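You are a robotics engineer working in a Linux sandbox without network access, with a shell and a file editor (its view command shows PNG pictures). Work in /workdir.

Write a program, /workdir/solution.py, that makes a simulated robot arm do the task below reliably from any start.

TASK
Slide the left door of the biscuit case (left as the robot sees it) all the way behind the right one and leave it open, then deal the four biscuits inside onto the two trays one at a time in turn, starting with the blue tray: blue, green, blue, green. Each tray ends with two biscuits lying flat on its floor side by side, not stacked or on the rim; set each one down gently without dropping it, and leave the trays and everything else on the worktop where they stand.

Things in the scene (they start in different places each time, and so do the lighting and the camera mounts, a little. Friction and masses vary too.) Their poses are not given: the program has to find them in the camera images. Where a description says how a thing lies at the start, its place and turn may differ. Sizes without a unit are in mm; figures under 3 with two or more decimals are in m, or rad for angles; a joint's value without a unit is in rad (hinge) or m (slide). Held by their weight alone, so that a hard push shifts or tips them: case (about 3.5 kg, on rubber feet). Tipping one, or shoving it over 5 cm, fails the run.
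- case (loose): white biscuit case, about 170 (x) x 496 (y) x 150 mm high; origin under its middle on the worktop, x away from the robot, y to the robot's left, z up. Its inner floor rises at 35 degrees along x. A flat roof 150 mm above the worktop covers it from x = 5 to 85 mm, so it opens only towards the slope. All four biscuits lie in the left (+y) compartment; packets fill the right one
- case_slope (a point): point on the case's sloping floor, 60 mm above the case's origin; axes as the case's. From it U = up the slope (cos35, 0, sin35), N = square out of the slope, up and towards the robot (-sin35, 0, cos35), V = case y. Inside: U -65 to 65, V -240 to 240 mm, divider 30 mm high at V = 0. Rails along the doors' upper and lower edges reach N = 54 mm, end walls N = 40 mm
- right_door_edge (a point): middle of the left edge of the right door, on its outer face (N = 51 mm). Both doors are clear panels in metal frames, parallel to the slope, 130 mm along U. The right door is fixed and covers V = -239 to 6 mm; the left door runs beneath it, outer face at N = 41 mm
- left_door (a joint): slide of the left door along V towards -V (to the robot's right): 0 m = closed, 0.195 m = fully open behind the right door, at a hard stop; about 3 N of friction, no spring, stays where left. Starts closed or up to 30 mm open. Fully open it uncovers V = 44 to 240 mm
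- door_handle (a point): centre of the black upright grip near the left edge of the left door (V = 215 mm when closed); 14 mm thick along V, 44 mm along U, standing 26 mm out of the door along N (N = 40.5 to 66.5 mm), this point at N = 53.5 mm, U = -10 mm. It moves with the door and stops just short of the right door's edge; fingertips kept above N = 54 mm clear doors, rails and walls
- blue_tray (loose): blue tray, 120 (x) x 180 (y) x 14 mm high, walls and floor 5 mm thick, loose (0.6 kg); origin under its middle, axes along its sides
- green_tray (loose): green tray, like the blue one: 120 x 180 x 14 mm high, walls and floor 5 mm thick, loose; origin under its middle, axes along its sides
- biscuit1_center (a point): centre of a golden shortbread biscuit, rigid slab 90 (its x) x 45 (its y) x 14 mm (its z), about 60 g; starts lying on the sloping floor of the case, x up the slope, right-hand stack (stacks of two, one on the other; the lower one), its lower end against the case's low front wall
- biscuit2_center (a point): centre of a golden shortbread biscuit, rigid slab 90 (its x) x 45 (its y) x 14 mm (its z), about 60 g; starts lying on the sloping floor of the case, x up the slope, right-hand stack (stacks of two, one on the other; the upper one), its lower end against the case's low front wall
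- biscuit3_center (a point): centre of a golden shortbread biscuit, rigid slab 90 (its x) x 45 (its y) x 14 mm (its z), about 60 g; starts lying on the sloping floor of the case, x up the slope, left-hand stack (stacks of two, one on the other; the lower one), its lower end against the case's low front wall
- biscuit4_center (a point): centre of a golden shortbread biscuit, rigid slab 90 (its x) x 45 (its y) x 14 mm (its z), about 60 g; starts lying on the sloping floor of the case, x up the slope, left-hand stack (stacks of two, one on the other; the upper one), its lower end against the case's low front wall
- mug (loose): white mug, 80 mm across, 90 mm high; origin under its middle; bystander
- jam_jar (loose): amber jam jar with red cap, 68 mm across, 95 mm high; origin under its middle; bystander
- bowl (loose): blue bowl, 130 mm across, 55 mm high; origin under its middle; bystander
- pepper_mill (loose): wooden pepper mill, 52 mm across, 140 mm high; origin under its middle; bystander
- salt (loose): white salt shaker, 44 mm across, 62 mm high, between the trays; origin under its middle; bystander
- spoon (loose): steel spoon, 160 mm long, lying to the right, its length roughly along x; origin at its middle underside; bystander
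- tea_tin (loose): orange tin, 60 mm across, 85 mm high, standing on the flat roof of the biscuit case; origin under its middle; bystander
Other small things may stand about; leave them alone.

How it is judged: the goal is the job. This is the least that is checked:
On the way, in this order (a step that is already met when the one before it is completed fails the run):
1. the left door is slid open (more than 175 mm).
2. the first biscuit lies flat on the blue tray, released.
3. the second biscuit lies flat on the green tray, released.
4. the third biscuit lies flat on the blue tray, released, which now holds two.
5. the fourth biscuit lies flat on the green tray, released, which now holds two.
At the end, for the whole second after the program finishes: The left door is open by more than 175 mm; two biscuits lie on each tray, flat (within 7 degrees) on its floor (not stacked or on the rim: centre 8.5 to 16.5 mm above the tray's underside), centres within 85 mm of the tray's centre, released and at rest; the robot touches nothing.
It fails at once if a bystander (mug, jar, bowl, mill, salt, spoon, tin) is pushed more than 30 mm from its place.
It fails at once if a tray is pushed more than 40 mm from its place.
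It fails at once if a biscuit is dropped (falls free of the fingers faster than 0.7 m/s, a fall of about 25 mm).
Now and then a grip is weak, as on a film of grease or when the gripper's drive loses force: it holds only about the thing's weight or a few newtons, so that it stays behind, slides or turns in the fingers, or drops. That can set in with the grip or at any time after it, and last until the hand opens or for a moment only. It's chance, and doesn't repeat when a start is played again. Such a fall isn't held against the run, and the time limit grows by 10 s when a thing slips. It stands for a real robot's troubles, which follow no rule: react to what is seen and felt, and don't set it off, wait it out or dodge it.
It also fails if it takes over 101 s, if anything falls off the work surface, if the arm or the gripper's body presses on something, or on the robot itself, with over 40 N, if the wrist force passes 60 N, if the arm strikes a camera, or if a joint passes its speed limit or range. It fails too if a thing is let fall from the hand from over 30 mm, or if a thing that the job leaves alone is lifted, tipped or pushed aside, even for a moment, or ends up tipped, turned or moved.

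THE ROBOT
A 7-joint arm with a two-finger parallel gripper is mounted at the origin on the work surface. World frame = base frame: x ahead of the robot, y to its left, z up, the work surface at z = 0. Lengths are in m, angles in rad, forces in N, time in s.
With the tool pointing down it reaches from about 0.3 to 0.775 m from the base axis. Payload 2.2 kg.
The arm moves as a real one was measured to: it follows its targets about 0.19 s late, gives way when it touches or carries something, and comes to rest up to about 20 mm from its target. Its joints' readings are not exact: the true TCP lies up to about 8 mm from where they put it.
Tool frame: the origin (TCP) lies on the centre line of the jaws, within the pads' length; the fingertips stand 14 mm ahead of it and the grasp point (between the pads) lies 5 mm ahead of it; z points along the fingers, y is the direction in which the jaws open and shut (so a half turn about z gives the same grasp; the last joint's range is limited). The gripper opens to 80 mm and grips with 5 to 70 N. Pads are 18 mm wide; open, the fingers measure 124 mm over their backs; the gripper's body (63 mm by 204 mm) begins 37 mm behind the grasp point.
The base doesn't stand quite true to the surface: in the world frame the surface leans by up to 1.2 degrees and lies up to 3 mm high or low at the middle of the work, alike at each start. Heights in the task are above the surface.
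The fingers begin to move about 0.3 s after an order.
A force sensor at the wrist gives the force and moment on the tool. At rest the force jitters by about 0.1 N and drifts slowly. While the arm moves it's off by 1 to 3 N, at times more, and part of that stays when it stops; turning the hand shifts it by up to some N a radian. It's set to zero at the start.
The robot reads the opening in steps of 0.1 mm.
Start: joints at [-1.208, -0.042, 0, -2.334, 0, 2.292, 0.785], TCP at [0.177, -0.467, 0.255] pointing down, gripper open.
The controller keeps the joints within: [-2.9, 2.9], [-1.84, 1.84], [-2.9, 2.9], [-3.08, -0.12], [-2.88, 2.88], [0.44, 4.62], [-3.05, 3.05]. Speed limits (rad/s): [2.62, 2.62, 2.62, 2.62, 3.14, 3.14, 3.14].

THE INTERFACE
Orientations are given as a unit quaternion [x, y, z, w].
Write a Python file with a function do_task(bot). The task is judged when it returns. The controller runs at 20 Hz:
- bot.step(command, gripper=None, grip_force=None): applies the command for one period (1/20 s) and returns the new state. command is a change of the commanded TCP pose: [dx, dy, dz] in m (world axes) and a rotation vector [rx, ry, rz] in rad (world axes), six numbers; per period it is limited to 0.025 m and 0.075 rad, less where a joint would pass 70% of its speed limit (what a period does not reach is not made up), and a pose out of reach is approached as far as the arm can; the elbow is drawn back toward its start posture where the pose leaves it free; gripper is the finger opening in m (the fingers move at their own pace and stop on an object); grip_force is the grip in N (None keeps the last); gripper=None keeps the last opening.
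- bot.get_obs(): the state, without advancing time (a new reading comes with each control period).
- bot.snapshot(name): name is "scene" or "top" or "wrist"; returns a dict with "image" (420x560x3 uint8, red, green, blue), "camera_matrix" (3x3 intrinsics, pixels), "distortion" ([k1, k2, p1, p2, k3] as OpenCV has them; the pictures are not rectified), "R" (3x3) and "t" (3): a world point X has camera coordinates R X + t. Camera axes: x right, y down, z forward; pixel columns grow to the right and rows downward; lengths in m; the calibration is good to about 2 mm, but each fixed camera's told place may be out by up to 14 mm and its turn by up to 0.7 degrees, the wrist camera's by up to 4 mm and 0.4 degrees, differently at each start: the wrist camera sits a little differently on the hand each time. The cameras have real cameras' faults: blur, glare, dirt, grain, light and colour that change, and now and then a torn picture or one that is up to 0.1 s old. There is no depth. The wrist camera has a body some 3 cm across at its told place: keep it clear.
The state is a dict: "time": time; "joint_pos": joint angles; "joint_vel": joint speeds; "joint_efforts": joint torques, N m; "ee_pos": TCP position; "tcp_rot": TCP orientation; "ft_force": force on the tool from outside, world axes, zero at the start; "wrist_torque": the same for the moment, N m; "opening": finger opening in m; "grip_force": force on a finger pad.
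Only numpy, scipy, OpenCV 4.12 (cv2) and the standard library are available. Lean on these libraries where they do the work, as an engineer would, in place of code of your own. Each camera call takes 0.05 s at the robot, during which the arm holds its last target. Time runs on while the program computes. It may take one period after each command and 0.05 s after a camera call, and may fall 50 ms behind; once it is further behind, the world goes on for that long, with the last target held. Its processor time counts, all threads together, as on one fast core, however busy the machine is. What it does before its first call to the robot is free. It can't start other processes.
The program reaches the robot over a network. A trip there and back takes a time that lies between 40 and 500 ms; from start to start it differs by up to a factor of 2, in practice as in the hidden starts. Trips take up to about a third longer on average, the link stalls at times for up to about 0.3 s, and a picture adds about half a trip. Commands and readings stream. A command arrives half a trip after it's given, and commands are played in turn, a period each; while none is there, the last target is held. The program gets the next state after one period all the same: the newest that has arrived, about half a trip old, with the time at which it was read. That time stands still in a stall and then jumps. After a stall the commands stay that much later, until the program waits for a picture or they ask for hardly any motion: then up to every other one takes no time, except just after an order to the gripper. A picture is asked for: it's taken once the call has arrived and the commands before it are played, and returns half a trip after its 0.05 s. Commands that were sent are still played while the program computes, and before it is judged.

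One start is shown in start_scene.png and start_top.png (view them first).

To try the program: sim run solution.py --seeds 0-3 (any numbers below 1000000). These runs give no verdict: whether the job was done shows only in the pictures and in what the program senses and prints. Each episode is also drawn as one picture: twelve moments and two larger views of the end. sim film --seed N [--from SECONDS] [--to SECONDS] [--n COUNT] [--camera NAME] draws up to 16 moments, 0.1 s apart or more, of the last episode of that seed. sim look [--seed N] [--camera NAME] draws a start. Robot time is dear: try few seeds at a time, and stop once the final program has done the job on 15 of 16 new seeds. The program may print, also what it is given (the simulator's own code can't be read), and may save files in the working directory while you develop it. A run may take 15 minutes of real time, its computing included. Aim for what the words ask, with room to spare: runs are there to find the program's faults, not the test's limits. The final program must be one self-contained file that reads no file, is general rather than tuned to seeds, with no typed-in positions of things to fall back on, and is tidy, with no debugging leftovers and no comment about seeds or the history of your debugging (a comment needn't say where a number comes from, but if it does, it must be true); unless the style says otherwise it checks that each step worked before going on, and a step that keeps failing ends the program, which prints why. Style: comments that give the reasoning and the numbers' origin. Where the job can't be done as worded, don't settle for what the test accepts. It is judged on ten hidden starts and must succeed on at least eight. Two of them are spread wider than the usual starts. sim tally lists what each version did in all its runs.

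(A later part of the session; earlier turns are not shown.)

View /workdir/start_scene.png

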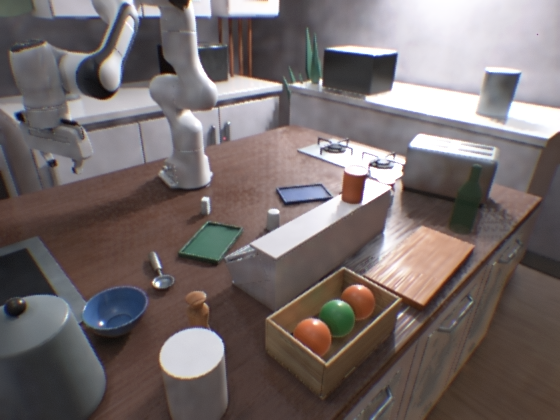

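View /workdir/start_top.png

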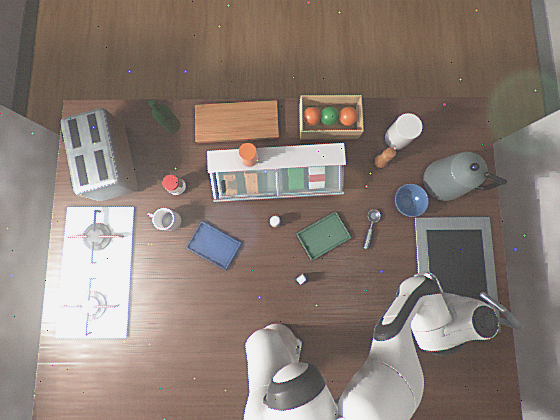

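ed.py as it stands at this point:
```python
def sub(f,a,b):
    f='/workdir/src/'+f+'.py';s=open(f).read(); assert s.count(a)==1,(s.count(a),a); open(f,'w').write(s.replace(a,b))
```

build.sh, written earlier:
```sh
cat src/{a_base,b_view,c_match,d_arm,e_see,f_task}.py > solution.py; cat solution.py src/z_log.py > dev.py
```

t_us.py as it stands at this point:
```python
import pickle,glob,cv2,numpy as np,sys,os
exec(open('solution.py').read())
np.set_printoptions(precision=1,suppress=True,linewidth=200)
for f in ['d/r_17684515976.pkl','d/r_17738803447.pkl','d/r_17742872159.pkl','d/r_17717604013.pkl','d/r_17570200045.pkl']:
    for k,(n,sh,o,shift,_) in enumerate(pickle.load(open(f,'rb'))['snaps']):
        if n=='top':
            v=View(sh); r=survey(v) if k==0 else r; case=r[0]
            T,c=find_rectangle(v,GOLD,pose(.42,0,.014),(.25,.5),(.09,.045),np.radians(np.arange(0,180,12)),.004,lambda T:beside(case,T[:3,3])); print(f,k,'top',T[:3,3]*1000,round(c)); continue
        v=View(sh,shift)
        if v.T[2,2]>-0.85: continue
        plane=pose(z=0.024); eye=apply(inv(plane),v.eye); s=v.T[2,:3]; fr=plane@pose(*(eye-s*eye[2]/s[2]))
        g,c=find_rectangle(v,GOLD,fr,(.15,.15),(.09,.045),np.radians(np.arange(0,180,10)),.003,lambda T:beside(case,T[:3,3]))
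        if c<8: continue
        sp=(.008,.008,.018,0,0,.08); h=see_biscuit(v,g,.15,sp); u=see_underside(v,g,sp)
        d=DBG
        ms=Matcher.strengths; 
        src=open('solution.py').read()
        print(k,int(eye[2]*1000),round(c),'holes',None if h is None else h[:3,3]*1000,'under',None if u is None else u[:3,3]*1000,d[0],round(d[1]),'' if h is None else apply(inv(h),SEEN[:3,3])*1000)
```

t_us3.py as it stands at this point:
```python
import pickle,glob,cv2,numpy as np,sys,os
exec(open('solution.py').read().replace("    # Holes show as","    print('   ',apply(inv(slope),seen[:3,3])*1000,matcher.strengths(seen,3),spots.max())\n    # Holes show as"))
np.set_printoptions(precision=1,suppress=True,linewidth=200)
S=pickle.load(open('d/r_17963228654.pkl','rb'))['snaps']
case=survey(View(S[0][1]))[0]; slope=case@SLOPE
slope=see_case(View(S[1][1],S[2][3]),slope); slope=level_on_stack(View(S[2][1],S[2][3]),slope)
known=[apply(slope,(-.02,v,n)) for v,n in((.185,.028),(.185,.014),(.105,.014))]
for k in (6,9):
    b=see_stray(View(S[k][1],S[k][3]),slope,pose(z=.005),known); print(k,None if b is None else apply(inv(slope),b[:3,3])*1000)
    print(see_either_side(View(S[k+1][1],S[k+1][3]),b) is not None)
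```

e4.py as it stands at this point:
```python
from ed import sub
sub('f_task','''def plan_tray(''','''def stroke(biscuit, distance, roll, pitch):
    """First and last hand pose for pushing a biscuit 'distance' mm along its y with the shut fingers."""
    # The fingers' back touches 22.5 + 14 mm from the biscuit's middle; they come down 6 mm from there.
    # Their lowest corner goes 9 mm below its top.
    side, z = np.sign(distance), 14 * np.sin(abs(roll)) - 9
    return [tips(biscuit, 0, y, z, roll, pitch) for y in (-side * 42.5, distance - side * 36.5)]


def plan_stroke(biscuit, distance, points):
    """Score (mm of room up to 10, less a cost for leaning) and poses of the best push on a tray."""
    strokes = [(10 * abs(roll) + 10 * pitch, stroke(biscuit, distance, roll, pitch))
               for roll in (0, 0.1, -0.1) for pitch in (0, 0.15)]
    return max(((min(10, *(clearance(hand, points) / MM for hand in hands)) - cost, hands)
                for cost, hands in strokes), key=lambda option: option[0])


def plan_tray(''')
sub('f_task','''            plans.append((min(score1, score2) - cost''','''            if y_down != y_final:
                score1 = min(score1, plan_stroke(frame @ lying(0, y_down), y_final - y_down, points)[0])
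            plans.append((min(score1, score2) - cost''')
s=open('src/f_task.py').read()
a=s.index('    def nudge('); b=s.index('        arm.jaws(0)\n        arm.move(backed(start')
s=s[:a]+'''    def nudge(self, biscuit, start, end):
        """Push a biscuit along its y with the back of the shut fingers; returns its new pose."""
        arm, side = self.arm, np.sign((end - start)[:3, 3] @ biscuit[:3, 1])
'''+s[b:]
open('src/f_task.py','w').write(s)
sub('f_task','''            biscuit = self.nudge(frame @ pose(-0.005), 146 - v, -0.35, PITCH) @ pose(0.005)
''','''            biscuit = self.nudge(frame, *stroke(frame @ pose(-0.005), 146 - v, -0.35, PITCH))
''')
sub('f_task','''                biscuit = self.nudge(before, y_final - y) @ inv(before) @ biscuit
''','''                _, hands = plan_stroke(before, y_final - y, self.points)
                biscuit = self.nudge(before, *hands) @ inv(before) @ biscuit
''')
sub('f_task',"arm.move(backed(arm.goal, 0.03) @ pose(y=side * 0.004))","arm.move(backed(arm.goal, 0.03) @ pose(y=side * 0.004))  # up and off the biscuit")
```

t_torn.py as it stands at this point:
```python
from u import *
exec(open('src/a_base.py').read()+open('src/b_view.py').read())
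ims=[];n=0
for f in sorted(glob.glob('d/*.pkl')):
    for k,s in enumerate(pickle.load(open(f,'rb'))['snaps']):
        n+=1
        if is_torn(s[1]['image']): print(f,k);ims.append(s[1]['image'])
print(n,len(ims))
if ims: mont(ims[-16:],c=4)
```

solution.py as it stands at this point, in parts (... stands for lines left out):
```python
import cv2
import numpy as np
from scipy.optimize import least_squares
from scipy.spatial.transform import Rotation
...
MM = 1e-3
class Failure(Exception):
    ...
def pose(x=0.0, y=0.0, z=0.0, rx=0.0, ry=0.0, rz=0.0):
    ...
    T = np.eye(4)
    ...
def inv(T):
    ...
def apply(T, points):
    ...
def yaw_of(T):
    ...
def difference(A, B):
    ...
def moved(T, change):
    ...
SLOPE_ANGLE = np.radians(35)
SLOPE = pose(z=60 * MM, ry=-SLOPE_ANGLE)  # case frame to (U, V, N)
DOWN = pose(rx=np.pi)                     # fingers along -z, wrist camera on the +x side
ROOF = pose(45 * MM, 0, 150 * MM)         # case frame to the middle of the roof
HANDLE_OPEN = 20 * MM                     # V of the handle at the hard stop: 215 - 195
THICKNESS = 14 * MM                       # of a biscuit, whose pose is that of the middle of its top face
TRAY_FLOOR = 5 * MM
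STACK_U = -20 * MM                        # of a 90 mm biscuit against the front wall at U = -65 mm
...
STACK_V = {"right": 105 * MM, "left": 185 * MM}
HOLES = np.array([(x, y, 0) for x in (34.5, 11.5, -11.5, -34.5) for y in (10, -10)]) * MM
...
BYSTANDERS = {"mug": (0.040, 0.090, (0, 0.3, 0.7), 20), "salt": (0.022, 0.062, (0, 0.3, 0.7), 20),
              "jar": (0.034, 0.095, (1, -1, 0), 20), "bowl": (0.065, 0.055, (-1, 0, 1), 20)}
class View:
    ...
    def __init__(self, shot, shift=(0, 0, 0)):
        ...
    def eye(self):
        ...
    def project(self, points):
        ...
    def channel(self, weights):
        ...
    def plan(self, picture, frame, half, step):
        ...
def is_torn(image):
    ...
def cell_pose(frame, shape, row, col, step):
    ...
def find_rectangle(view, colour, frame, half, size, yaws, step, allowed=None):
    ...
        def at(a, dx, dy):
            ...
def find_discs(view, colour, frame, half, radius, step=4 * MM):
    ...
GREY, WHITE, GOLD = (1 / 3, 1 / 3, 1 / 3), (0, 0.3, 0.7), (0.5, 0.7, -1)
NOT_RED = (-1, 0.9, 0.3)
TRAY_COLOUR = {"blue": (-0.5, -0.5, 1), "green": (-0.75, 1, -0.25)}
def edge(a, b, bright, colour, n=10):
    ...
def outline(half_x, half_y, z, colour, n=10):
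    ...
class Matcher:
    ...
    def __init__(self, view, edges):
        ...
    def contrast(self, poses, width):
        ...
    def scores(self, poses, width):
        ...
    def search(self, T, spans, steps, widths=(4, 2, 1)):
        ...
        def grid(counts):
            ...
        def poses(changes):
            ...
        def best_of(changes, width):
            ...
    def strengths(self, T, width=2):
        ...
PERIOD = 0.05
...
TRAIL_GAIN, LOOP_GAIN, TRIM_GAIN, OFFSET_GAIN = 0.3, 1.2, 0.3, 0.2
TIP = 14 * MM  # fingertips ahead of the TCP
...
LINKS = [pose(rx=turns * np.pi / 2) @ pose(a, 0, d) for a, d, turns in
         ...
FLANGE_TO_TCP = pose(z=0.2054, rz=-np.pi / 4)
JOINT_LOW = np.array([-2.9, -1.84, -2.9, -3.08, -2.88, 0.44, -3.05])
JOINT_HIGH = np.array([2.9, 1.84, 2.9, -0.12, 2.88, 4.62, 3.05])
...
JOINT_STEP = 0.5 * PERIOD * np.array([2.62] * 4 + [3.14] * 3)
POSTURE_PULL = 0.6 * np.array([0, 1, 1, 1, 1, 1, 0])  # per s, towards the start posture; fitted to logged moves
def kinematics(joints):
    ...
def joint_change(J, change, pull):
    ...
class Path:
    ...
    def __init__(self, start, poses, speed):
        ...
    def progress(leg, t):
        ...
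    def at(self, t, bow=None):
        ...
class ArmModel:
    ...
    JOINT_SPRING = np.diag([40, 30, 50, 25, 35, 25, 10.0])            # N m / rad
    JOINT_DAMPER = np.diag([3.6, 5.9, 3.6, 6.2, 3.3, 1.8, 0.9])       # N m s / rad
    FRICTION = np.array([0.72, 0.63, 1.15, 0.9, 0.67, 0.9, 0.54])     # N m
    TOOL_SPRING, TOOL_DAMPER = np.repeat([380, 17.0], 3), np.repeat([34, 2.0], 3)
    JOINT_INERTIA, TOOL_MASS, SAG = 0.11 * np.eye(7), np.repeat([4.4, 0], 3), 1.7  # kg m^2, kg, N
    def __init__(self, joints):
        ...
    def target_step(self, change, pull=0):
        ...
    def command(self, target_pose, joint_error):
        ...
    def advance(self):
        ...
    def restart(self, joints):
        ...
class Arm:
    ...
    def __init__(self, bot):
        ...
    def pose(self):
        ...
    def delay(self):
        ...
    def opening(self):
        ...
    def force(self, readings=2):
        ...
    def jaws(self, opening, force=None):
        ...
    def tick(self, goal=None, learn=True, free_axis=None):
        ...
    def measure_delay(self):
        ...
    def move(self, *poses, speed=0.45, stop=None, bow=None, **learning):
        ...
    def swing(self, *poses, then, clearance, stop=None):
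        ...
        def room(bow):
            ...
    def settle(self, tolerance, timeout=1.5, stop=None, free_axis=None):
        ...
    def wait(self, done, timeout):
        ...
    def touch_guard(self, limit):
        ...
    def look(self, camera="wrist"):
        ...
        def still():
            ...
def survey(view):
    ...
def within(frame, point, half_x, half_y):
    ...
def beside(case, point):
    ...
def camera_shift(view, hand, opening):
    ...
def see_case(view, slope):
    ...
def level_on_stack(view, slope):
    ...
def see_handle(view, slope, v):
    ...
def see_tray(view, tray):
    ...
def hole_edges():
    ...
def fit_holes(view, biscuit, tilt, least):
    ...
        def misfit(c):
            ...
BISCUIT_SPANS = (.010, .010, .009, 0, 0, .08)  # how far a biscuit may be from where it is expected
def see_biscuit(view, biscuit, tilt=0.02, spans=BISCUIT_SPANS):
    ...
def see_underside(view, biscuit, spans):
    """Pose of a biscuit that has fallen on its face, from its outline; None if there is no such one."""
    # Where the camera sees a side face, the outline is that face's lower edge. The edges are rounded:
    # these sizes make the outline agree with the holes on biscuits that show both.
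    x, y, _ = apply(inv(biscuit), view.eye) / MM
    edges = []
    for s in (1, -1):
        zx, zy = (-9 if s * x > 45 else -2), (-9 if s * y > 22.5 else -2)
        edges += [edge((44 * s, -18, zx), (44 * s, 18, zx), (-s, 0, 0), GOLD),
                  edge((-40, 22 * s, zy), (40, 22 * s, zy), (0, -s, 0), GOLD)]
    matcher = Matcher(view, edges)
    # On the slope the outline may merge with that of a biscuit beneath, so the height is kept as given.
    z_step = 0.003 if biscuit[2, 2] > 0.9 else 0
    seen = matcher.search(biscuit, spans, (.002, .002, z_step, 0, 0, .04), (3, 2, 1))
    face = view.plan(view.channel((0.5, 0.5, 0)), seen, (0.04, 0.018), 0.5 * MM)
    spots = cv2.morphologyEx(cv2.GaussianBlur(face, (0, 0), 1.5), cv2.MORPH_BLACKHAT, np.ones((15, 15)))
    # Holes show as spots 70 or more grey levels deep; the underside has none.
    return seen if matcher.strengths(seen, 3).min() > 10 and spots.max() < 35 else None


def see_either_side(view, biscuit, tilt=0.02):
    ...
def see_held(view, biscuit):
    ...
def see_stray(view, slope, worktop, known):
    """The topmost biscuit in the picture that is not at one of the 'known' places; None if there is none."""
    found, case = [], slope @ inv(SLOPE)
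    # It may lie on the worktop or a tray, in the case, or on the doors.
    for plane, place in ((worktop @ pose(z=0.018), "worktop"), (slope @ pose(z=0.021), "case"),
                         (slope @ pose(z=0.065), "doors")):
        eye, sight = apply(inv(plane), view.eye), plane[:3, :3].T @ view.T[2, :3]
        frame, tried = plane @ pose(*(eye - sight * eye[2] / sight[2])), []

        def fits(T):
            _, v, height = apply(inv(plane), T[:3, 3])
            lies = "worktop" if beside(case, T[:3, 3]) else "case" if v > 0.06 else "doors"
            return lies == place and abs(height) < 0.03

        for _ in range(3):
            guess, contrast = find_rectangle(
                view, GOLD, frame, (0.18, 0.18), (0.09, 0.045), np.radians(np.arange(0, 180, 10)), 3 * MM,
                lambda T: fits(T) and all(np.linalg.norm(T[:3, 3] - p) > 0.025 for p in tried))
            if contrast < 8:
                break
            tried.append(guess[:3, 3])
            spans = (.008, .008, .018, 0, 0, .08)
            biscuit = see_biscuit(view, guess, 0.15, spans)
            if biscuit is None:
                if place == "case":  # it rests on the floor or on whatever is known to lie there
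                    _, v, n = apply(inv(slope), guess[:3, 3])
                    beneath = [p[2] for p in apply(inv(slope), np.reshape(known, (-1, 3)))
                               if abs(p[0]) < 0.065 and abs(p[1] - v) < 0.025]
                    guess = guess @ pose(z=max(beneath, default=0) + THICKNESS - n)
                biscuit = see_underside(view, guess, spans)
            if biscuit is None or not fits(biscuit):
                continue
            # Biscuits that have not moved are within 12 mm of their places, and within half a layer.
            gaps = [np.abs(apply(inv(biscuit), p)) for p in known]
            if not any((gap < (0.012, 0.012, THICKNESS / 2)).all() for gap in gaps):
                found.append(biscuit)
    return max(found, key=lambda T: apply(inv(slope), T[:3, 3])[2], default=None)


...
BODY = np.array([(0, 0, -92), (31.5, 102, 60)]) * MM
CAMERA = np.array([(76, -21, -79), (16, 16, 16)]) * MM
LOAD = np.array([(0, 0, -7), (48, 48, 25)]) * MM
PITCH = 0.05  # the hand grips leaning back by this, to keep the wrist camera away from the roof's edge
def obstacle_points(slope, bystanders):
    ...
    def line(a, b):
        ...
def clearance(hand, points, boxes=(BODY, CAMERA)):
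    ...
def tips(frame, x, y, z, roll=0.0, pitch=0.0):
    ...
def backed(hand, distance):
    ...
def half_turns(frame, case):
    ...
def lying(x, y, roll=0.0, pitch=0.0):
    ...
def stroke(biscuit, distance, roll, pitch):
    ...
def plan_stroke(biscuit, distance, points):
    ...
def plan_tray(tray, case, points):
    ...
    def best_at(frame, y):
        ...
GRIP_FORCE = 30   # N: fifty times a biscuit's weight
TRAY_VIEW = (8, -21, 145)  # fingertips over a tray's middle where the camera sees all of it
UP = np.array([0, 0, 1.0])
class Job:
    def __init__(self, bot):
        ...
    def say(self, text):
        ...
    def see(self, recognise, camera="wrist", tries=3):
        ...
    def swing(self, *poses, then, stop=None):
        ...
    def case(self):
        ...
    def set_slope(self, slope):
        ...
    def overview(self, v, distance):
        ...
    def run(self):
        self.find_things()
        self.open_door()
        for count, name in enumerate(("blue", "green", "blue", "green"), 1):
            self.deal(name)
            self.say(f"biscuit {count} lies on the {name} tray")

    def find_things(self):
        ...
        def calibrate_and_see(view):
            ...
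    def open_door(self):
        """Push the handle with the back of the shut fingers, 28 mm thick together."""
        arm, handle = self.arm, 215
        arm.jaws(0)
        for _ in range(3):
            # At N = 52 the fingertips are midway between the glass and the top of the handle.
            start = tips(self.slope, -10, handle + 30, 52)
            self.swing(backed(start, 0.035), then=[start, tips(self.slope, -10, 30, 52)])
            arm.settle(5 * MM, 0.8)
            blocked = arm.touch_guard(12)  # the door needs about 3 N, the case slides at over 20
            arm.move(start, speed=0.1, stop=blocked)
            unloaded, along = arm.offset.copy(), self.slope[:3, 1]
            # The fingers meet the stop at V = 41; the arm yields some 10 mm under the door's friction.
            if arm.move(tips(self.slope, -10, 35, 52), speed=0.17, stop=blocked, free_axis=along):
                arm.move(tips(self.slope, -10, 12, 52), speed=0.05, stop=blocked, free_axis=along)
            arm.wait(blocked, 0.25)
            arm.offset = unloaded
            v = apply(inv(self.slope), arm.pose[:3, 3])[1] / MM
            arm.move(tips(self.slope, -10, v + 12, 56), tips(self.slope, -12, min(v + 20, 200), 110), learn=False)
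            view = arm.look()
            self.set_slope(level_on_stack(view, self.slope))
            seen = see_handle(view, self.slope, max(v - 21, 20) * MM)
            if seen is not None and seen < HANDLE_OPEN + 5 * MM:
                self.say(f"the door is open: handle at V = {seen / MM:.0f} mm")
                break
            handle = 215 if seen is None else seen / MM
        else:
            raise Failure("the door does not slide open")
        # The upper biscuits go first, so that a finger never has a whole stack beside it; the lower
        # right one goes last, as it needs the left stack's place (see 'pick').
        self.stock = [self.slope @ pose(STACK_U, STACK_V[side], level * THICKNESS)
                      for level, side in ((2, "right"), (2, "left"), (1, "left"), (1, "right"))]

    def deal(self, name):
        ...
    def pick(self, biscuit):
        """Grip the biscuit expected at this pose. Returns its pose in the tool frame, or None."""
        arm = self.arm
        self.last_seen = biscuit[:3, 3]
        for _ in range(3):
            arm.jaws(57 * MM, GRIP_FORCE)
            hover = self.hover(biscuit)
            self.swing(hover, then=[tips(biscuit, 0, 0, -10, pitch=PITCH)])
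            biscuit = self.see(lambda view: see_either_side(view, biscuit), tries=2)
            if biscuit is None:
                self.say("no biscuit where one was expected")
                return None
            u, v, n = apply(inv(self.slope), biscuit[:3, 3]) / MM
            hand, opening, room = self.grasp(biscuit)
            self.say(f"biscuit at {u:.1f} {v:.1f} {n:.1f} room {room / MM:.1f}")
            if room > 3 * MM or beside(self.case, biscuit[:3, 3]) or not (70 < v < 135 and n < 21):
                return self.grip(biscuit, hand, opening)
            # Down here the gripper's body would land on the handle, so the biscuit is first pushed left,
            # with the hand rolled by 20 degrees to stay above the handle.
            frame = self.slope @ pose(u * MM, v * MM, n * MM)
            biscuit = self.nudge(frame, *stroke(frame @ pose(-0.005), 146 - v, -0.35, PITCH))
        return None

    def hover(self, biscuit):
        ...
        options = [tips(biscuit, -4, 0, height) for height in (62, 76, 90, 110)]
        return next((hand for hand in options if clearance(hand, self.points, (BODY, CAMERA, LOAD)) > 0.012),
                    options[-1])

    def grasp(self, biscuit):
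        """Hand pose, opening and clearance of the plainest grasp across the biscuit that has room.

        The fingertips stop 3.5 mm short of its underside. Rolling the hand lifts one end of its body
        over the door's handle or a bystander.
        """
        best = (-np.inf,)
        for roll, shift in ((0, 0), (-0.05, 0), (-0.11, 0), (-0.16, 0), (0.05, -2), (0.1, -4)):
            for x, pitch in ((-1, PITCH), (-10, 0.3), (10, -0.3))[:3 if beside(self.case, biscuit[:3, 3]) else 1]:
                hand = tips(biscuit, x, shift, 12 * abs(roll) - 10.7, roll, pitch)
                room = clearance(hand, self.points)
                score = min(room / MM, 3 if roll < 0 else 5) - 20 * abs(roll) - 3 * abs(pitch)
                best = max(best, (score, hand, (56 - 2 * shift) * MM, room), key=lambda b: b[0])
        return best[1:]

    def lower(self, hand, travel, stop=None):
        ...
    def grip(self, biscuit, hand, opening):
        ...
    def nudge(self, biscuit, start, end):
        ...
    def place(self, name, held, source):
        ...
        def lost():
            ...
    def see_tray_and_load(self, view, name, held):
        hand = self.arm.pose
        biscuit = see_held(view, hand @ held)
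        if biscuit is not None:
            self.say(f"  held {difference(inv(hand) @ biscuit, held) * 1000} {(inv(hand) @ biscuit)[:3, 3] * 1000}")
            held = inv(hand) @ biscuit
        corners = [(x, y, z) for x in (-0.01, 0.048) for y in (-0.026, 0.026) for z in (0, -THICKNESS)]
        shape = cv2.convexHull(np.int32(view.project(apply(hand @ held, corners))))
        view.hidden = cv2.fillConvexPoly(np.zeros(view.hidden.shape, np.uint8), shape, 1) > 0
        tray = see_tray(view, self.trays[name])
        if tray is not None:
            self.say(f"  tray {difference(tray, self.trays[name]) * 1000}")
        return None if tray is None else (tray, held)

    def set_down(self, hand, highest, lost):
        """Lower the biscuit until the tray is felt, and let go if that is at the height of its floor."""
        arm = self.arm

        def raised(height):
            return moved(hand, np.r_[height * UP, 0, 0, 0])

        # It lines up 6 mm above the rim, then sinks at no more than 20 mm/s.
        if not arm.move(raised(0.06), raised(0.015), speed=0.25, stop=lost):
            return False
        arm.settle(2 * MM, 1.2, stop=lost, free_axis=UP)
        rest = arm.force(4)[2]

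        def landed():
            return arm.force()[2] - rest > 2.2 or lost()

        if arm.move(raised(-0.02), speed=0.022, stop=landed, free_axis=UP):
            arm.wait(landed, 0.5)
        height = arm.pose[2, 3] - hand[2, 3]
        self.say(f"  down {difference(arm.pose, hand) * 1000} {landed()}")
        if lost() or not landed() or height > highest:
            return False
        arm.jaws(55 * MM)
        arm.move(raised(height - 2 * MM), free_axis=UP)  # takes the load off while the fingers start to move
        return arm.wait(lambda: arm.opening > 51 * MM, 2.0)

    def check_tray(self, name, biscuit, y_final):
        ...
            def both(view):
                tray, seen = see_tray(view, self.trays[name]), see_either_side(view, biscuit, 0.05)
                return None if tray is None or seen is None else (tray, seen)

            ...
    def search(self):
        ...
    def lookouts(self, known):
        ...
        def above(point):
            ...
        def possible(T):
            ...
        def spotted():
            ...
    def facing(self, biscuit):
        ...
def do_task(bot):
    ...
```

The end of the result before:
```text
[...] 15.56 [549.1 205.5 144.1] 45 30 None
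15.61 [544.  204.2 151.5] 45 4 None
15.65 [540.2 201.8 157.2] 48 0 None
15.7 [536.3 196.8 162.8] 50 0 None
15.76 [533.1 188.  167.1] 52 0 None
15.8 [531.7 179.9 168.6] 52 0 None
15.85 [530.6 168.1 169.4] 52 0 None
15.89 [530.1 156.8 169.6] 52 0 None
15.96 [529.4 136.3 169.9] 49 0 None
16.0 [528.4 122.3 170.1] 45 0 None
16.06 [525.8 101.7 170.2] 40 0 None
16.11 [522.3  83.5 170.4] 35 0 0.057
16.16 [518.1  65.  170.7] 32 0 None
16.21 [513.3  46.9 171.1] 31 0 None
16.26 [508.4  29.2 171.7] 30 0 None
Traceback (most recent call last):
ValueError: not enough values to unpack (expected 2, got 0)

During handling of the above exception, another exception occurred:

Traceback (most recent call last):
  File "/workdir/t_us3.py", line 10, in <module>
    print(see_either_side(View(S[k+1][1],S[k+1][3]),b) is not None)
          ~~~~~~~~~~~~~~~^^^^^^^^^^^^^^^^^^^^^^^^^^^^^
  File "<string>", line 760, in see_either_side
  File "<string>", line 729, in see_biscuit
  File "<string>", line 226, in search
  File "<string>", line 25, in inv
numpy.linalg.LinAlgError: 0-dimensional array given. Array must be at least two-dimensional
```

```bash
cd /workdir && cat > e10.py <<'E'
from ed import sub
sub('e_see','''    return seen if matcher.strengths(seen, 3).min() > 10 and spots.max() < 35 else None''','''    weakest, next_weakest = np.sort(matcher.strengths(seen, 3))[:2]
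    return seen if weakest > 4 and next_weakest > 15 and spots.max() < 35 else None''')
sub('e_see','''    return max(found, key=lambda T: apply(inv(slope), T[:3, 3])[2], default=None)''','''    # Among those of one layer the first, which had the most contrast, is taken.
    return max(found, key=lambda T: round(apply(inv(slope), T[:3, 3])[2] / (THICKNESS / 2)), default=None)''')
E
python3 e10.py; bash build.sh; python3 t_us3.py; cat > t_st.py <<'E'
# every wrist picture of normal runs, with all real biscuits declared known, must show no stray
import pickle,glob,cv2,numpy as np,sys,os,time
exec(open('solution.py').read())
np.set_printoptions(precision=1,suppress=True,linewidth=200)
for f,ks,side in [('d/r_17684515976.pkl',range(4,16),0),('d/r_17738803447.pkl',range(4,12),0),('d/r_17742872159.pkl',range(4,14),0),('d/r_17963228654.pkl',range(4,10),0)]:
    S=pickle.load(open(f,'rb'))['snaps']
    case=survey(View(S[0][1]))[0]; slope=case@SLOPE
    slope=see_case(View(S[1][1],S[2][3]),slope); slope=level_on_stack(View(S[2][1],S[2][3]),slope)
    known=[apply(slope,(-.02,v,n)) for v,n in((.185,.028),(.185,.014),(.105,.014))]
    for k in ks:
        if S[k][0]=='top': continue
        t=time.time(); b=see_stray(View(S[k][1],S[k][3]),slope,pose(z=.005),known); print(f[-9:],k,None if b is None else (b[:3,3]*1000,apply(inv(slope),b[:3,3])*1000),round(time.time()-t,2))
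E
python3 t_st.py
```

```text
    [ 62.5  41.  -89.6] [0.1 0.1 0.  0. ] 0.90560913
    [  61.1  368.2 -113.8] [36.5  0.  -0.  11.5] 236.9309
    [-127.9  120.6   36.9] [24.9  0.   0.4  4.2] 14.766281
    [-16.   94.9  28. ] [ 6.1 26.9 34.4 51.9] 10.816315
    [-36.4  95.2  28. ] [22.1 55.9  6.4 24.3] 26.346237
6 [-16.   94.9  28. ]
    [-17.9  96.3  28. ] [ 6.1 32.6 49.5 58.9] 8.468414
True
    [ 53.7 343.3 -77.8] [15.7  6.2 -0.   0. ] 4.6833344
    [-135.2  235.3   33.3] [11.5  0.4  0.   3. ] 20.194672
    [-122.5  122.2   49.4] [24.9  2.5  0.7  4.7] 15.553001
    [-16.   95.1  28. ] [ 7.1 24.8 33.1 54.4] 12.300629
    [-36.1 102.1  28. ] [6.7 1.6 5.1 3.3] 92.47708
9 [-16.   95.1  28. ]
    [-18.9  96.8  28. ] [ 9.1 32.3 52.4 56.9] 13.010742
True
15976.pkl 4 None 0.23
15976.pkl 5 (array([ 415.6, -146.9,   21.9]), array([-197. , -243. ,   75.3])) 0.21
15976.pkl 6 (array([ 415.6, -146.8,   22.1]), array([-196.9, -242.9,   75.4])) 0.21
15976.pkl 7 None 0.38
15976.pkl 8 None 0.35
15976.pkl 10 (array([ 418.1, -143.8,   21.1]), array([-195.4, -239.9,   73.2])) 0.19
15976.pkl 11 (array([ 417.8, -143.7,   20.2]), array([-196.2, -239.8,   72.7])) 0.18
15976.pkl 12 None 0.2
15976.pkl 13 None 0.19
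15976.pkl 14 None 0.2
15976.pkl 15 None 0.2
03447.pkl 4 None 0.22
03447.pkl 5 None 0.21
03447.pkl 6 None 0.21
03447.pkl 7 None 0.44
03447.pkl 8 None 0.41
03447.pkl 10 (array([468.6, 221.7,  23. ]), array([-181.8,  144.8,   69.4])) 0.2
03447.pkl 11 (array([467. , 222.8,  22.6]), array([-183.4,  145.8,   70.1])) 0.2
72159.pkl 4 None 0.22
72159.pkl 5 None 0.23
72159.pkl 6 None 0.37
72159.pkl 7 None 0.36
72159.pkl 8 None 0.38
72159.pkl 9 None 0.37
72159.pkl 10 None 0.44
72159.pkl 11 None 0.41
72159.pkl 12 (array([470.8, 286.6,  21.5]), array([-182.2,  198.8,   66.7])) 0.4
72159.pkl 13 (array([469. , 290.5,  24.1]), array([-182.2,  202.7,   69.9])) 0.2
28654.pkl 4 None 0.5
28654.pkl 6 (array([584.1, 194.8,  85. ]), array([-16. ,  94.9,  28. ])) 0.35
28654.pkl 7 (array([582.4, 196. ,  83.8]), array([-18. ,  96.1,  28. ])) 0.18
28654.pkl 8 (array([582.2, 196. ,  83.6]), array([-18.3,  96.1,  28. ])) 0.19
28654.pkl 9 (array([584.1, 195. ,  85. ]), array([-16. ,  95.1,  28. ])) 0.35
```

```bash
cd /workdir && grep -n "0\.8\|1\.15\|1\.2\|0\.85" t_ctl.py | head; cat build.sh; cat > e11.py <<'E'
from ed import sub
import re
s=open('src/f_task.py').read()
lines=s.split('\n'); out=[]
for l in lines:
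    if re.search(r'self\.say\(f"(  |biscuit at|found at)',l): continue
    out.append(l)
open('src/f_task.py','w').write('\n'.join(out))
sub('f_task','''        if tray is not None:
        return None if''','''        return None if''')
sub('f_task','''            self.say(f"biscuit {count} lies on the {name} tray")
''','''            x, y, z = apply(inv(self.trays[name]), self.dealt[name][-1][:3, 3]) / MM
            self.say(f"biscuit {count} lies on the {name} tray at ({x:.0f}, {y:.0f}) mm, its top {z:.0f} mm up")
''')
sub('f_task','''            if room > 3 * MM or beside(self.case, biscuit[:3, 3]) or not (70 < v < 135 and n < 21):
                return self.grip(biscuit, hand, opening)
''','''            low_by_handle = 70 < v < 135 and n < 21 and not beside(self.case, biscuit[:3, 3])
            if room > 3 * MM or not low_by_handle:
                if room < -8 * MM:  # more than the hand's rounded corners leave spare
                    raise Failure("the hand has no room to grip the biscuit where it lies")
                return self.grip(biscuit, hand, opening)
''')
sub('f_task','stop 3.5 mm short of its underside','stop about 3 mm short of its underside')
sub('f_task','the door needs about 3 N, the case slides at over 20','the door needs about 3 N; the case on its rubber feet weighs 34')
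sub('f_task','no more than 20 mm/s','no more than 22 mm/s')
sub('e_see','spots 70 or more grey levels deep','spots some 70 to 100 grey levels deep')
sub('f_task','''  # more than the hand's rounded corners leave spare''','''  # the boxes and the margins around things overstate by some mm''')
s=open('src/a_base.py').read()
if not s.startswith('"""'):
    open('src/a_base.py','w').write('''"""Slide the biscuit case's left door open and deal its four biscuits onto the blue and green trays.

The top camera gives the layout. Everything that is touched is then measured again with the wrist camera
from close by, where the joints' errors nearly cancel, and every contact is approached by feel. Each step
is checked in a picture or at the fingers; a biscuit that slips is looked for and fetched again.
"""
'''+s)
E
python3 e11.py; bash build.sh; python3 -m pyflakes solution.py 2>&1 | head; awk 'length>120{print FILENAME": "FNR}' solution.py; sed -n '/room for the hand/,$p' solution.py
```

```text
6:Q0=np.array([-1.208,-0.042,0,-2.334,0,2.292,0.785])
9:        s.m=m=ArmModel(Q0);m.FRICTION=m.FRICTION*r.uniform(.8,1.2,7);m.JOINT_DAMPER=m.JOINT_DAMPER*r.uniform(.85,1.15,7);m.SAG=r.uniform(1,2.5)
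29:        t0=b.t;arm.move(H@pose(z=-.017),speed=.12);arm.settle(.0015,1.2,free_axis=H[:3,2]);n=len(b.h)
cat src/{a_base,b_view,c_match,d_arm,e_see,f_task}.py > solution.py; cat solution.py src/z_log.py > dev.py
# ---------------------------------------------------------------- room for the hand

# Boxes (centre, half sizes) in the tool frame: the gripper's body, the wrist camera, and the space
# taken by the open fingers or a biscuit in them.
BODY = np.array([(0, 0, -92), (31.5, 102, 60)]) * MM
CAMERA = np.array([(76, -21, -79), (16, 16, 16)]) * MM
LOAD = np.array([(0, 0, -7), (48, 48, 25)]) * MM
PITCH = 0.05  # the hand grips leaning back by this, to keep the wrist camera away from the roof's edge


def obstacle_points(slope, bystanders):
    """Points on the upper edges of the case (door open) and the bystanders."""
    def line(a, b):
        return np.linspace(a, b, int(np.linalg.norm(np.subtract(a, b)) / 12) + 2) * MM

    on_slope = [line((u, -248, 54), (u, 248, 54)) for u in (-71, -65)]
    on_slope += [line((-65, v, 51), (65, v, 51)) for v in (-240, -160, -80, 6)]
    on_slope += [line((-65, v, 40), (65, v, 40)) for v in (44, 240, 248)]
    on_slope += [line((-32, v, 66.5), (12, v, 66.5)) for v in (13, 27)]
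    # The tin may stand anywhere along the roof.
    on_case = [line((x, -248, z), (x, 248, z)) for x, z in ((5, 145), (5, 150), (15, 175), (15, 205), (15, 235))]
    points = [apply(slope, np.vstack(on_slope)), apply(slope @ inv(SLOPE), np.vstack(on_case))]
    turn = np.linspace(0, 2 * np.pi, 32, endpoint=False)
    for centre, radius in bystanders:
        # 5 mm are added for the top camera's coarse pixels (3.7 mm on the worktop).
        ring = centre + (radius + 5 * MM) * np.c_[np.cos(turn), np.sin(turn), 0 * turn]
        points += [ring, ring - (0, 0, 0.02), centre[None]]
    return np.vstack(points)


def clearance(hand, points, boxes=(BODY, CAMERA)):
    """Distance from the hand to the nearest point; negative when one is inside it."""
    local, least = apply(inv(hand), points), np.inf
    for centre, half in boxes:
        out = np.abs(local - centre) - half
        least = min(least, (np.linalg.norm(np.maximum(out, 0), axis=1) + np.minimum(out.max(axis=1), 0)).min())
    return least


def tips(frame, x, y, z, roll=0.0, pitch=0.0):
    """The hand pointing down the z axis of 'frame' with its fingertips at (x, y, z) mm.

    A positive roll raises its +y end; a positive pitch leans it towards -x, away from the camera's side.
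    """
    return frame @ pose(x * MM, y * MM, z * MM, rx=roll) @ pose(ry=-pitch) @ pose(z=TIP) @ DOWN


def backed(hand, distance):
    """The hand drawn back along its fingers."""
    return hand @ pose(z=-distance)


def half_turns(frame, case):
    """The frame and its half turn, as far as the last joint allows a hand aligned with them; nearest first."""
    options = []
    for turned in (frame, frame @ pose(rz=np.pi)):
        turn = yaw_of(inv(case) @ turned)
        # Pointing down, the last joint stands at 45 degrees + bearing - yaw.
        last_joint = np.pi / 4 + np.arctan2(frame[1, 3], frame[0, 3]) - yaw_of(case) - turn
        options.append((abs(turn) + 10 * max(abs(last_joint) - 2.7, 0), turned))
    options.sort(key=lambda option: option[0])
    return [turned for k, (cost, turned) in enumerate(options) if k == 0 or cost < 2.3]


def lying(x, y, roll=0.0, pitch=0.0):
    """Pose in a tray's frame of a biscuit at (x, y) mm with its lowest edge on the floor."""
    z = TRAY_FLOOR + THICKNESS + 22.5 * MM * abs(roll) + 45 * MM * abs(pitch)
    return pose(x * MM, y * MM, z, rx=roll) @ pose(ry=-pitch)


def stroke(biscuit, distance, roll, pitch):
    """First and last hand pose for pushing a biscuit 'distance' mm along its y with the shut fingers."""
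    # The fingers' back touches 22.5 + 14 mm from the biscuit's middle; they come down 6 mm from there.
    # Their lowest corner goes 9 mm below its top.
    side, z = np.sign(distance), 14 * np.sin(abs(roll)) - 9
    return [tips(biscuit, 0, y, z, roll, pitch) for y in (-side * 42.5, distance - side * 36.5)]


def plan_stroke(biscuit, distance, points):
    """Score (mm of room up to 10, less a cost for leaning) and poses of the best push on a tray."""
    strokes = [(10 * abs(roll) + 10 * pitch, stroke(biscuit, distance, roll, pitch))
               for roll in (0, 0.1, -0.1) for pitch in (0, 0.15)]
    return max(((min(10, *(clearance(hand, points) / MM for hand in hands)) - cost, hands)
                for cost, hands in strokes), key=lambda option: option[0])


def plan_tray(tray, case, points):
    """The tray's frame as the hand will face it, and for each biscuit its set-down pose and final y (mm).

    The biscuits lie across the tray, side by side. Centres 66 mm or more apart and at most 41 mm from
    the middle leave 21 mm for a finger 14 mm thick. The gripper's body then juts up to 53 mm over the
    tray's end, lower than the case's rail, the mug or the salt. Where one of them is in the way, the
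    first biscuit is set down further in and nudged to that end. Where that is not enough, a biscuit
    touches down on one edge with the hand leaning away; its middle then has under 5 mm left to sink.
    """
    layouts = [(0, 36, 36, -36)]  # cost; y of the first biscuit, set down and final; y of the second
    for s in (1, -1):
        layouts += [(1, 26 * s, 26 * s, -41 * s), (4, -10 * s, 31 * s, -37 * s)]
    leans = sorted((abs(x) / 4 + 30 * abs(roll) + 50 * pitch, x, roll, pitch) for x in (0, -4, 4)
                   for roll, pitch in ((0, 0), (0.1, 0), (-0.1, 0), (0, 0.06), (0.1, 0.06), (-0.1, 0.06)))

    def best_at(frame, y):
        """Score (mm of room up to 10, less the cost) and pose of the best set-down at y."""
        best = (-np.inf,)
        for cost, x, roll, pitch in leans:
            if 10 - cost > best[0]:
                down = lying(x, y, roll, pitch)
                room = clearance(tips(frame @ down, 0, 0, -13, pitch=PITCH), points)
                best = max(best, (min(room / MM, 10) - cost, down), key=lambda b: b[0])
        return best

    plans = []
    for k, frame in enumerate(half_turns(tray, case)):
        for cost, y_down, y_final, y_second in layouts:
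            (score1, first), (score2, second) = best_at(frame, y_down), best_at(frame, y_second)
            if y_down != y_final:
                score1 = min(score1, plan_stroke(frame @ lying(0, y_down), y_final - y_down, points)[0])
            plans.append((min(score1, score2) - cost - 2 * k, frame, [(first, y_final), (second, y_second)]))
    return max(plans, key=lambda plan: plan[0])[1:]


# ---------------------------------------------------------------- the job

GRIP_FORCE = 30   # N: fifty times a biscuit's weight
TRAY_VIEW = (8, -21, 145)  # fingertips over a tray's middle where the camera sees all of it
UP = np.array([0, 0, 1.0])


class Job:
    def __init__(self, bot):
        self.arm = Arm(bot)
        self.home = self.arm.pose
        self.slope = self.points = None  # the case's (U, V, N) frame; obstacles for the hand
        self.correction = None           # takes what the top camera sees to where the wrist camera sees it
        self.trays, self.slots, self.bystanders = {}, {}, []
        self.stock, self.dealt = [], {name: [] for name in TRAY_COLOUR}
        self.last_seen = None            # where the biscuit in hand was last known to be

    def say(self, text):
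        print(f"{self.arm.state['time']:5.1f} s  {text}")

    def see(self, recognise, camera="wrist", tries=3):
        """The first answer that 'recognise' gives on up to 'tries' pictures (one may be torn), or None."""
        for _ in range(tries):
            answer = recognise(self.arm.look(camera))
            if answer is not None:
                return answer
        return None

    def swing(self, *poses, then, stop=None):
        return self.arm.swing(*poses, then=then, stop=stop,
                              clearance=lambda hand: clearance(hand, self.points, (BODY, CAMERA, LOAD)))

    @property
    def case(self):
        return self.slope @ inv(SLOPE)

    def set_slope(self, slope):
        self.slope = slope
        self.points = obstacle_points(slope, self.bystanders)

    def overview(self, v, distance):
        """The hand with its camera aimed at the compartment. It tilts in the arm's own plane only:
        raised like this the upper arm is upright, and a sideways tilt would swing the elbow round."""
        aim = apply(self.slope, (-0.01, v, 0.04))
        hand = pose(*aim)
        for _ in range(3):
            tilted = pose(rz=np.arctan2(hand[1, 3], hand[0, 3])) @ pose(ry=-0.55)
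            along = tilted[:3, :3].T @ self.slope[:3, 1]
            hand = tilted @ pose(rz=np.arctan2(-along[0], along[1])) @ DOWN
            # The camera looks 20.6 degrees back towards the fingers.
            hand[:3, 3] = aim - hand[:3, :3] @ (CAMERA[0] + distance * np.array([-0.352, 0, 0.936]))
        return hand

    def run(self):
        self.find_things()
        self.open_door()
        for count, name in enumerate(("blue", "green", "blue", "green"), 1):
            self.deal(name)
            x, y, z = apply(inv(self.trays[name]), self.dealt[name][-1][:3, 3]) / MM
            self.say(f"biscuit {count} lies on the {name} tray at ({x:.0f}, {y:.0f}) mm, its top {z:.0f} mm up")

    def find_things(self):
        arm = self.arm
        found = self.see(survey, "top", tries=5)
        if found is None:
            raise Failure("the top camera does not show the case and both trays")
        case, trays, self.bystanders = found
        self.set_slope(case @ SLOPE)
        plans = {name: plan_tray(tray, case, self.points) for name, tray in trays.items()}

        def calibrate_and_see(view):
            shift = camera_shift(view, arm.pose, arm.opening)
            if shift is None:
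                return None
            view.T[:3, 3] += shift
            arm.camera_shift = arm.camera_shift + shift
            return see_case(view, self.slope)

        arm.jaws(22 * MM)  # both fingertips are in the picture up to about 30 mm
        self.swing(self.overview(0.16, 0.245), then=[tips(self.slope, -10, v, 55) for v in (245, 30)])
        slope = self.see(calibrate_and_see, tries=2)
        if slope is None:
            arm.move(self.overview(0.15, 0.29))
            slope = self.see(calibrate_and_see)
        if slope is None:
            raise Failure("the wrist camera does not show the fingers and the case")

        # All that the top camera saw shares its error, so it is moved along with the case.
        seen = slope @ inv(SLOPE)
        anchor = (0, 0.16, 0)
        level = pose(*apply(seen, anchor), rz=yaw_of(seen)) @ inv(pose(*anchor))
        self.correction = correction = level @ inv(case)
        self.trays = {name: correction @ frame for name, (frame, _) in plans.items()}
        self.slots = {name: slots for name, (_, slots) in plans.items()}
        self.bystanders = [(apply(correction, centre), radius) for centre, radius in self.bystanders]
        self.set_slope(slope)

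    def open_door(self):
        """Push the handle with the back of the shut fingers, 28 mm thick together."""
        arm, handle = self.arm, 215
        arm.jaws(0)
        for _ in range(3):
            # At N = 52 the fingertips are midway between the glass and the top of the handle.
            start = tips(self.slope, -10, handle + 30, 52)
            self.swing(backed(start, 0.035), then=[start, tips(self.slope, -10, 30, 52)])
            arm.settle(5 * MM, 0.8)
            blocked = arm.touch_guard(12)  # the door needs about 3 N; the case on its rubber feet weighs 34
            arm.move(start, speed=0.1, stop=blocked)
            unloaded, along = arm.offset.copy(), self.slope[:3, 1]
            # The fingers meet the stop at V = 41; the arm yields some 10 mm under the door's friction.
            if arm.move(tips(self.slope, -10, 35, 52), speed=0.17, stop=blocked, free_axis=along):
                arm.move(tips(self.slope, -10, 12, 52), speed=0.05, stop=blocked, free_axis=along)
            arm.wait(blocked, 0.25)
            arm.offset = unloaded
            v = apply(inv(self.slope), arm.pose[:3, 3])[1] / MM
            arm.move(tips(self.slope, -10, v + 12, 56), tips(self.slope, -12, min(v + 20, 200), 110), learn=False)
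            view = arm.look()
            self.set_slope(level_on_stack(view, self.slope))
            seen = see_handle(view, self.slope, max(v - 21, 20) * MM)
            if seen is not None and seen < HANDLE_OPEN + 5 * MM:
                self.say(f"the door is open: handle at V = {seen / MM:.0f} mm")
                break
            handle = 215 if seen is None else seen / MM
        else:
            raise Failure("the door does not slide open")
        # The upper biscuits go first, so that a finger never has a whole stack beside it; the lower
        # right one goes last, as it needs the left stack's place (see 'pick').
        self.stock = [self.slope @ pose(STACK_U, STACK_V[side], level * THICKNESS)
                      for level, side in ((2, "right"), (2, "left"), (1, "left"), (1, "right"))]

    def deal(self, name):
        """Bring one biscuit to this tray, fetching it again if it gets away."""
        biscuit = self.stock.pop(0)
        for _ in range(6):
            held = self.pick(biscuit)
            if held is not None:
                done, biscuit = self.place(name, held, biscuit)
                if done:
                    return
            if biscuit is None or held is None:
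                biscuit = self.search()
        raise Failure(f"six tries did not bring a biscuit to the {name} tray")

    def pick(self, biscuit):
        """Grip the biscuit expected at this pose. Returns its pose in the tool frame, or None."""
        arm = self.arm
        self.last_seen = biscuit[:3, 3]
        for _ in range(3):
            arm.jaws(57 * MM, GRIP_FORCE)
            hover = self.hover(biscuit)
            self.swing(hover, then=[tips(biscuit, 0, 0, -10, pitch=PITCH)])
            biscuit = self.see(lambda view: see_either_side(view, biscuit), tries=2)
            if biscuit is None:
                self.say("no biscuit where one was expected")
                return None
            u, v, n = apply(inv(self.slope), biscuit[:3, 3]) / MM
            hand, opening, room = self.grasp(biscuit)
            low_by_handle = 70 < v < 135 and n < 21 and not beside(self.case, biscuit[:3, 3])
            if room > 3 * MM or not low_by_handle:
                if room < -8 * MM:  # the boxes and the margins around things overstate by some mm
                    raise Failure("the hand has no room to grip the biscuit where it lies")
                return self.grip(biscuit, hand, opening)
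            # Down here the gripper's body would land on the handle, so the biscuit is first pushed left,
            # with the hand rolled by 20 degrees to stay above the handle.
            frame = self.slope @ pose(u * MM, v * MM, n * MM)
            biscuit = self.nudge(frame, *stroke(frame @ pose(-0.005), 146 - v, -0.35, PITCH))
        return None

    def hover(self, biscuit):
        """The hand where its camera sees the whole biscuit from close by, and is clear of things."""
        options = [tips(biscuit, -4, 0, height) for height in (62, 76, 90, 110)]
        return next((hand for hand in options if clearance(hand, self.points, (BODY, CAMERA, LOAD)) > 0.012),
                    options[-1])

    def grasp(self, biscuit):
        """Hand pose, opening and clearance of the plainest grasp across the biscuit that has room.

        The fingertips stop about 3 mm short of its underside. Rolling the hand lifts one end of its body
        over the door's handle or a bystander.
        """
        best = (-np.inf,)
        for roll, shift in ((0, 0), (-0.05, 0), (-0.11, 0), (-0.16, 0), (0.05, -2), (0.1, -4)):
            for x, pitch in ((-1, PITCH), (-10, 0.3), (10, -0.3))[:3 if beside(self.case, biscuit[:3, 3]) else 1]:
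                hand = tips(biscuit, x, shift, 12 * abs(roll) - 10.7, roll, pitch)
                room = clearance(hand, self.points)
                score = min(room / MM, 3 if roll < 0 else 5) - 20 * abs(roll) - 3 * abs(pitch)
                best = max(best, (score, hand, (56 - 2 * shift) * MM, room), key=lambda b: b[0])
        return best[1:]

    def lower(self, hand, travel, stop=None):
        """Line up 'travel' short of this pose, then feel the way to it. False if something is in the way."""
        arm = self.arm
        arm.move(backed(hand, travel), speed=0.12)
        arm.settle(1.5 * MM, 2.5, free_axis=hand[:3, 2])
        touched = arm.touch_guard(5)
        if arm.move(hand, speed=0.045, stop=touched):
            arm.settle(1.3 * MM, 2.5, stop=touched)
        # A touch within 3.5 mm of the goal is the floor, and no harm.
        short = -apply(inv(hand), arm.pose[:3, 3])[2]
        if touched():
            arm.move(backed(hand, short + 2 * MM))
        return short < 3.5 * MM

    def grip(self, biscuit, hand, opening):
        arm = self.arm
        arm.jaws(opening)
        if self.lower(hand, 0.017):
            arm.jaws(30 * MM, GRIP_FORCE)
            arm.wait(lambda: arm.state["grip_force"] > 0.8 * GRIP_FORCE or arm.opening < 40 * MM, 1.3)
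            if 42 * MM < arm.opening < 49 * MM:
                held = inv(arm.pose) @ biscuit
                held[1, 3] = 0  # closing centres it
                return held
            self.say(f"no grip: the fingers stand {arm.opening / MM:.0f} mm apart")
            arm.jaws(opening)
            arm.wait(lambda: arm.opening > opening - 3 * MM, 1.0)
        else:
            self.say("a finger landed on something")
        arm.move(backed(hand, 0.08))
        return None

    def nudge(self, biscuit, start, end):
        """Push a biscuit along its y with the back of the shut fingers; returns its new pose."""
        arm, side = self.arm, np.sign((end - start)[:3, 3] @ biscuit[:3, 1])
        arm.jaws(0)
        arm.move(backed(start, 0.035))
        arm.wait(lambda: arm.opening < 10 * MM, 1.5)
        if self.lower(start, 0.016):
            arm.move(end, speed=0.06, stop=arm.touch_guard(6))
            arm.settle(2 * MM, 0.5)
        pushed = side * apply(inv(biscuit), apply(arm.pose, (0, 0, TIP)))[1] + 36.5 * MM
        arm.move(backed(arm.goal, 0.03) @ pose(y=side * 0.004))  # up and off the biscuit
        return biscuit @ pose(y=side * max(pushed, 0))

    def place(self, name, held, source):
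        """Carry the biscuit from 'source' to its slot. Returns (True, None) when it lies there; else
        (False, its pose) or, if that is not known, (False, None)."""
        arm = self.arm
        down, y_final = self.slots[name][len(self.dealt[name])]

        def lost():
            return arm.opening < 40 * MM

        # Out along the biscuit's normal until it is above the rail, easing off the front wall.
        lifted = moved(arm.goal, np.r_[source[:3, :3] @ (0.005, 0, 0.105), 0, 0, 0])
        over = tips(self.trays[name], *TRAY_VIEW)
        self.swing(lifted, over, then=[tips(self.trays[name] @ down, 0, 0, -11)], stop=lost)
        # The rim stands 9 mm above the floor. If a second look changes nothing, the check after letting go decides.
        for highest in (5.5 * MM, 12 * MM, 12 * MM):
            seen = None if lost() else self.see(lambda view: self.see_tray_and_load(view, name, held))
            if lost():
                break
            if seen is None:
                raise Failure(f"the wrist camera does not show the {name} tray")
            self.trays[name], held = tray, held = seen
            if self.set_down(tray @ down @ inv(held), highest, lost):
                return self.check_tray(name, arm.pose @ held @ inv(down) @ lying(*down[:2, 3] / MM), y_final)
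            if lost():
                break
            self.say("the biscuit did not come to rest on the tray's floor")
            arm.move(moved(arm.goal, np.r_[0.04 * UP, 0, 0, 0]), over)
        else:
            raise Failure(f"the biscuit cannot be set down on the {name} tray")
        self.say("the biscuit slipped from the fingers")
        # It flies on for the 0.2 s of its fall, as far as the hand went in the last four periods.
        self.last_seen = 2 * arm.pose[:3, 3] - arm.readings[-5][:3, 3]
        return False, None

    def see_tray_and_load(self, view, name, held):
        hand = self.arm.pose
        biscuit = see_held(view, hand @ held)
        if biscuit is not None:
            held = inv(hand) @ biscuit
        corners = [(x, y, z) for x in (-0.01, 0.048) for y in (-0.026, 0.026) for z in (0, -THICKNESS)]
        shape = cv2.convexHull(np.int32(view.project(apply(hand @ held, corners))))
        view.hidden = cv2.fillConvexPoly(np.zeros(view.hidden.shape, np.uint8), shape, 1) > 0
        tray = see_tray(view, self.trays[name])
        return None if tray is None else (tray, held)

    def set_down(self, hand, highest, lost):
        """Lower the biscuit until the tray is felt, and let go if that is at the height of its floor."""
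        arm = self.arm

        def raised(height):
            return moved(hand, np.r_[height * UP, 0, 0, 0])

        # It lines up 6 mm above the rim, then sinks at no more than 22 mm/s.
        if not arm.move(raised(0.06), raised(0.015), speed=0.25, stop=lost):
            return False
        arm.settle(2 * MM, 1.2, stop=lost, free_axis=UP)
        rest = arm.force(4)[2]

        def landed():
            return arm.force()[2] - rest > 2.2 or lost()

        if arm.move(raised(-0.02), speed=0.022, stop=landed, free_axis=UP):
            arm.wait(landed, 0.5)
        height = arm.pose[2, 3] - hand[2, 3]
        if lost() or not landed() or height > highest:
            return False
        arm.jaws(55 * MM)
        arm.move(raised(height - 2 * MM), free_axis=UP)  # takes the load off while the fingers start to move
        return arm.wait(lambda: arm.opening > 51 * MM, 2.0)

    def check_tray(self, name, biscuit, y_final):
        """Nudge the biscuit to its place if it is not there, and see that it lies flat inside the walls."""
        arm = self.arm
        for _ in range(3):
            y = apply(inv(self.trays[name]), biscuit[:3, 3])[1] / MM
            route = [moved(arm.goal, np.r_[0.04 * UP, 0, 0, 0])]
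            if not self.dealt[name] and (y_final - y) * np.sign(y_final) > 8:
                arm.move(tips(self.trays[name], 0, y, 35))
                before = self.trays[name] @ lying(0, y)
                _, hands = plan_stroke(before, y_final - y, self.points)
                biscuit = self.nudge(before, *hands) @ inv(before) @ biscuit
                route = []
            arm.move(*route, tips(self.trays[name], *TRAY_VIEW))

            def both(view):
                tray, seen = see_tray(view, self.trays[name]), see_either_side(view, biscuit, 0.05)
                return None if tray is None or seen is None else (tray, seen)

            seen = self.see(both)
            if seen is None:
                self.last_seen = biscuit[:3, 3]
                return False, None
            self.trays[name], biscuit = seen
            local = inv(self.trays[name]) @ biscuit
            # Its corners tell best whether it is off the rim: the walls' inner faces are at 55 and 85 mm,
            # and 2.5 mm are allowed for the measurement.
            corners = apply(local, [(x, y, 0) for x in (-0.045, 0.045) for y in (-0.0225, 0.0225)])
            if (np.abs(corners) > (0.0575, 0.0875, TRAY_FLOOR + THICKNESS + 0.008)).any():
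                self.say("the biscuit does not lie flat")
                return False, biscuit
            miss = local[1, 3] / MM - y_final
            if self.dealt[name] or miss * np.sign(y_final) >= -8:
                self.dealt[name].append(biscuit)
                # The joints' errors will shift the next one alike, and the middle of the room that is
                # left for it has shifted half as far.
                down, y_next = self.slots[name][1]
                self.slots[name][1] = pose(y=-np.clip(miss, -6, 6) / 2 * MM) @ down, y_next
                return True, None
        raise Failure(f"the biscuit on the {name} tray cannot be moved aside")

    def search(self):
        """The pose of the biscuit that got away."""
        arm = self.arm
        arm.jaws(57 * MM)
        known = [T[:3, 3] for T in self.stock + self.dealt["blue"] + self.dealt["green"]]
        worktop = pose(z=np.mean([T[2, 3] for T in self.trays.values()]), rz=yaw_of(self.case))
        for _ in range(2):
            for hand in self.lookouts(known):
                if hand is None:
                    continue
                self.swing(backed(arm.goal, max(0.13 - arm.goal[2, 3], 0.01)), hand, then=[hand])
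                biscuit = see_stray(arm.look(), self.slope, worktop, known)
                if biscuit is not None:
                    return self.facing(biscuit)
        raise Failure("the biscuit that got away is nowhere to be seen")

    def lookouts(self, known):
        """Hand poses from which to look for a lost biscuit, the likeliest first; None where there is none."""
        def above(point):
            # The camera sees what lies 50 mm behind the fingers. They stay 15 mm higher than the tin,
            # in front of the roof, and within the arm's reach.
            x, y, _ = apply(inv(self.case), point)
            hand = tips(self.case, min(x / MM + 50, -70), y / MM - 21, 250)
            hand[:2, 3] *= max(0.34 / np.linalg.norm(hand[:2, 3]), 1)
            return hand

        def possible(T):
            point = (self.correction @ T)[:3, 3]
            return (beside(self.case, point) and apply(inv(self.case), point)[0] < 0
                    and all(np.linalg.norm(point[:2] - p[:2]) > 0.03 for p in known))

        def spotted():
            # From above a biscuit has a contrast of about 70; other things stay under 30.
            spot, contrast = find_rectangle(self.arm.look("top"), GOLD, pose(0.42, 0, THICKNESS), (0.25, 0.5),
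                                            (0.09, 0.045), np.radians(np.arange(0, 180, 12)), 4 * MM, possible)
            return above((self.correction @ spot)[:3, 3]) if contrast > 30 else None

        first, second = self.overview(0.14, 0.27), above(self.last_seen)
        if not within(self.case @ pose(y=0.12), self.last_seen, 0.12, 0.14):
            first, second = second, first
        yield first
        yield spotted()
        yield second
        self.swing(self.home, then=[self.home])  # out of the top camera's way
        yield spotted()

    def facing(self, biscuit):
        """Of a biscuit's two half turns, the one that gives the hand more room."""
        return max(half_turns(biscuit, self.case), key=lambda T: min(self.grasp(T)[2], 0.004))


def do_task(bot):
    job = Job(bot)
    try:
        job.run()
    except Failure as failure:
        job.say(f"stopped: {failure}")
```

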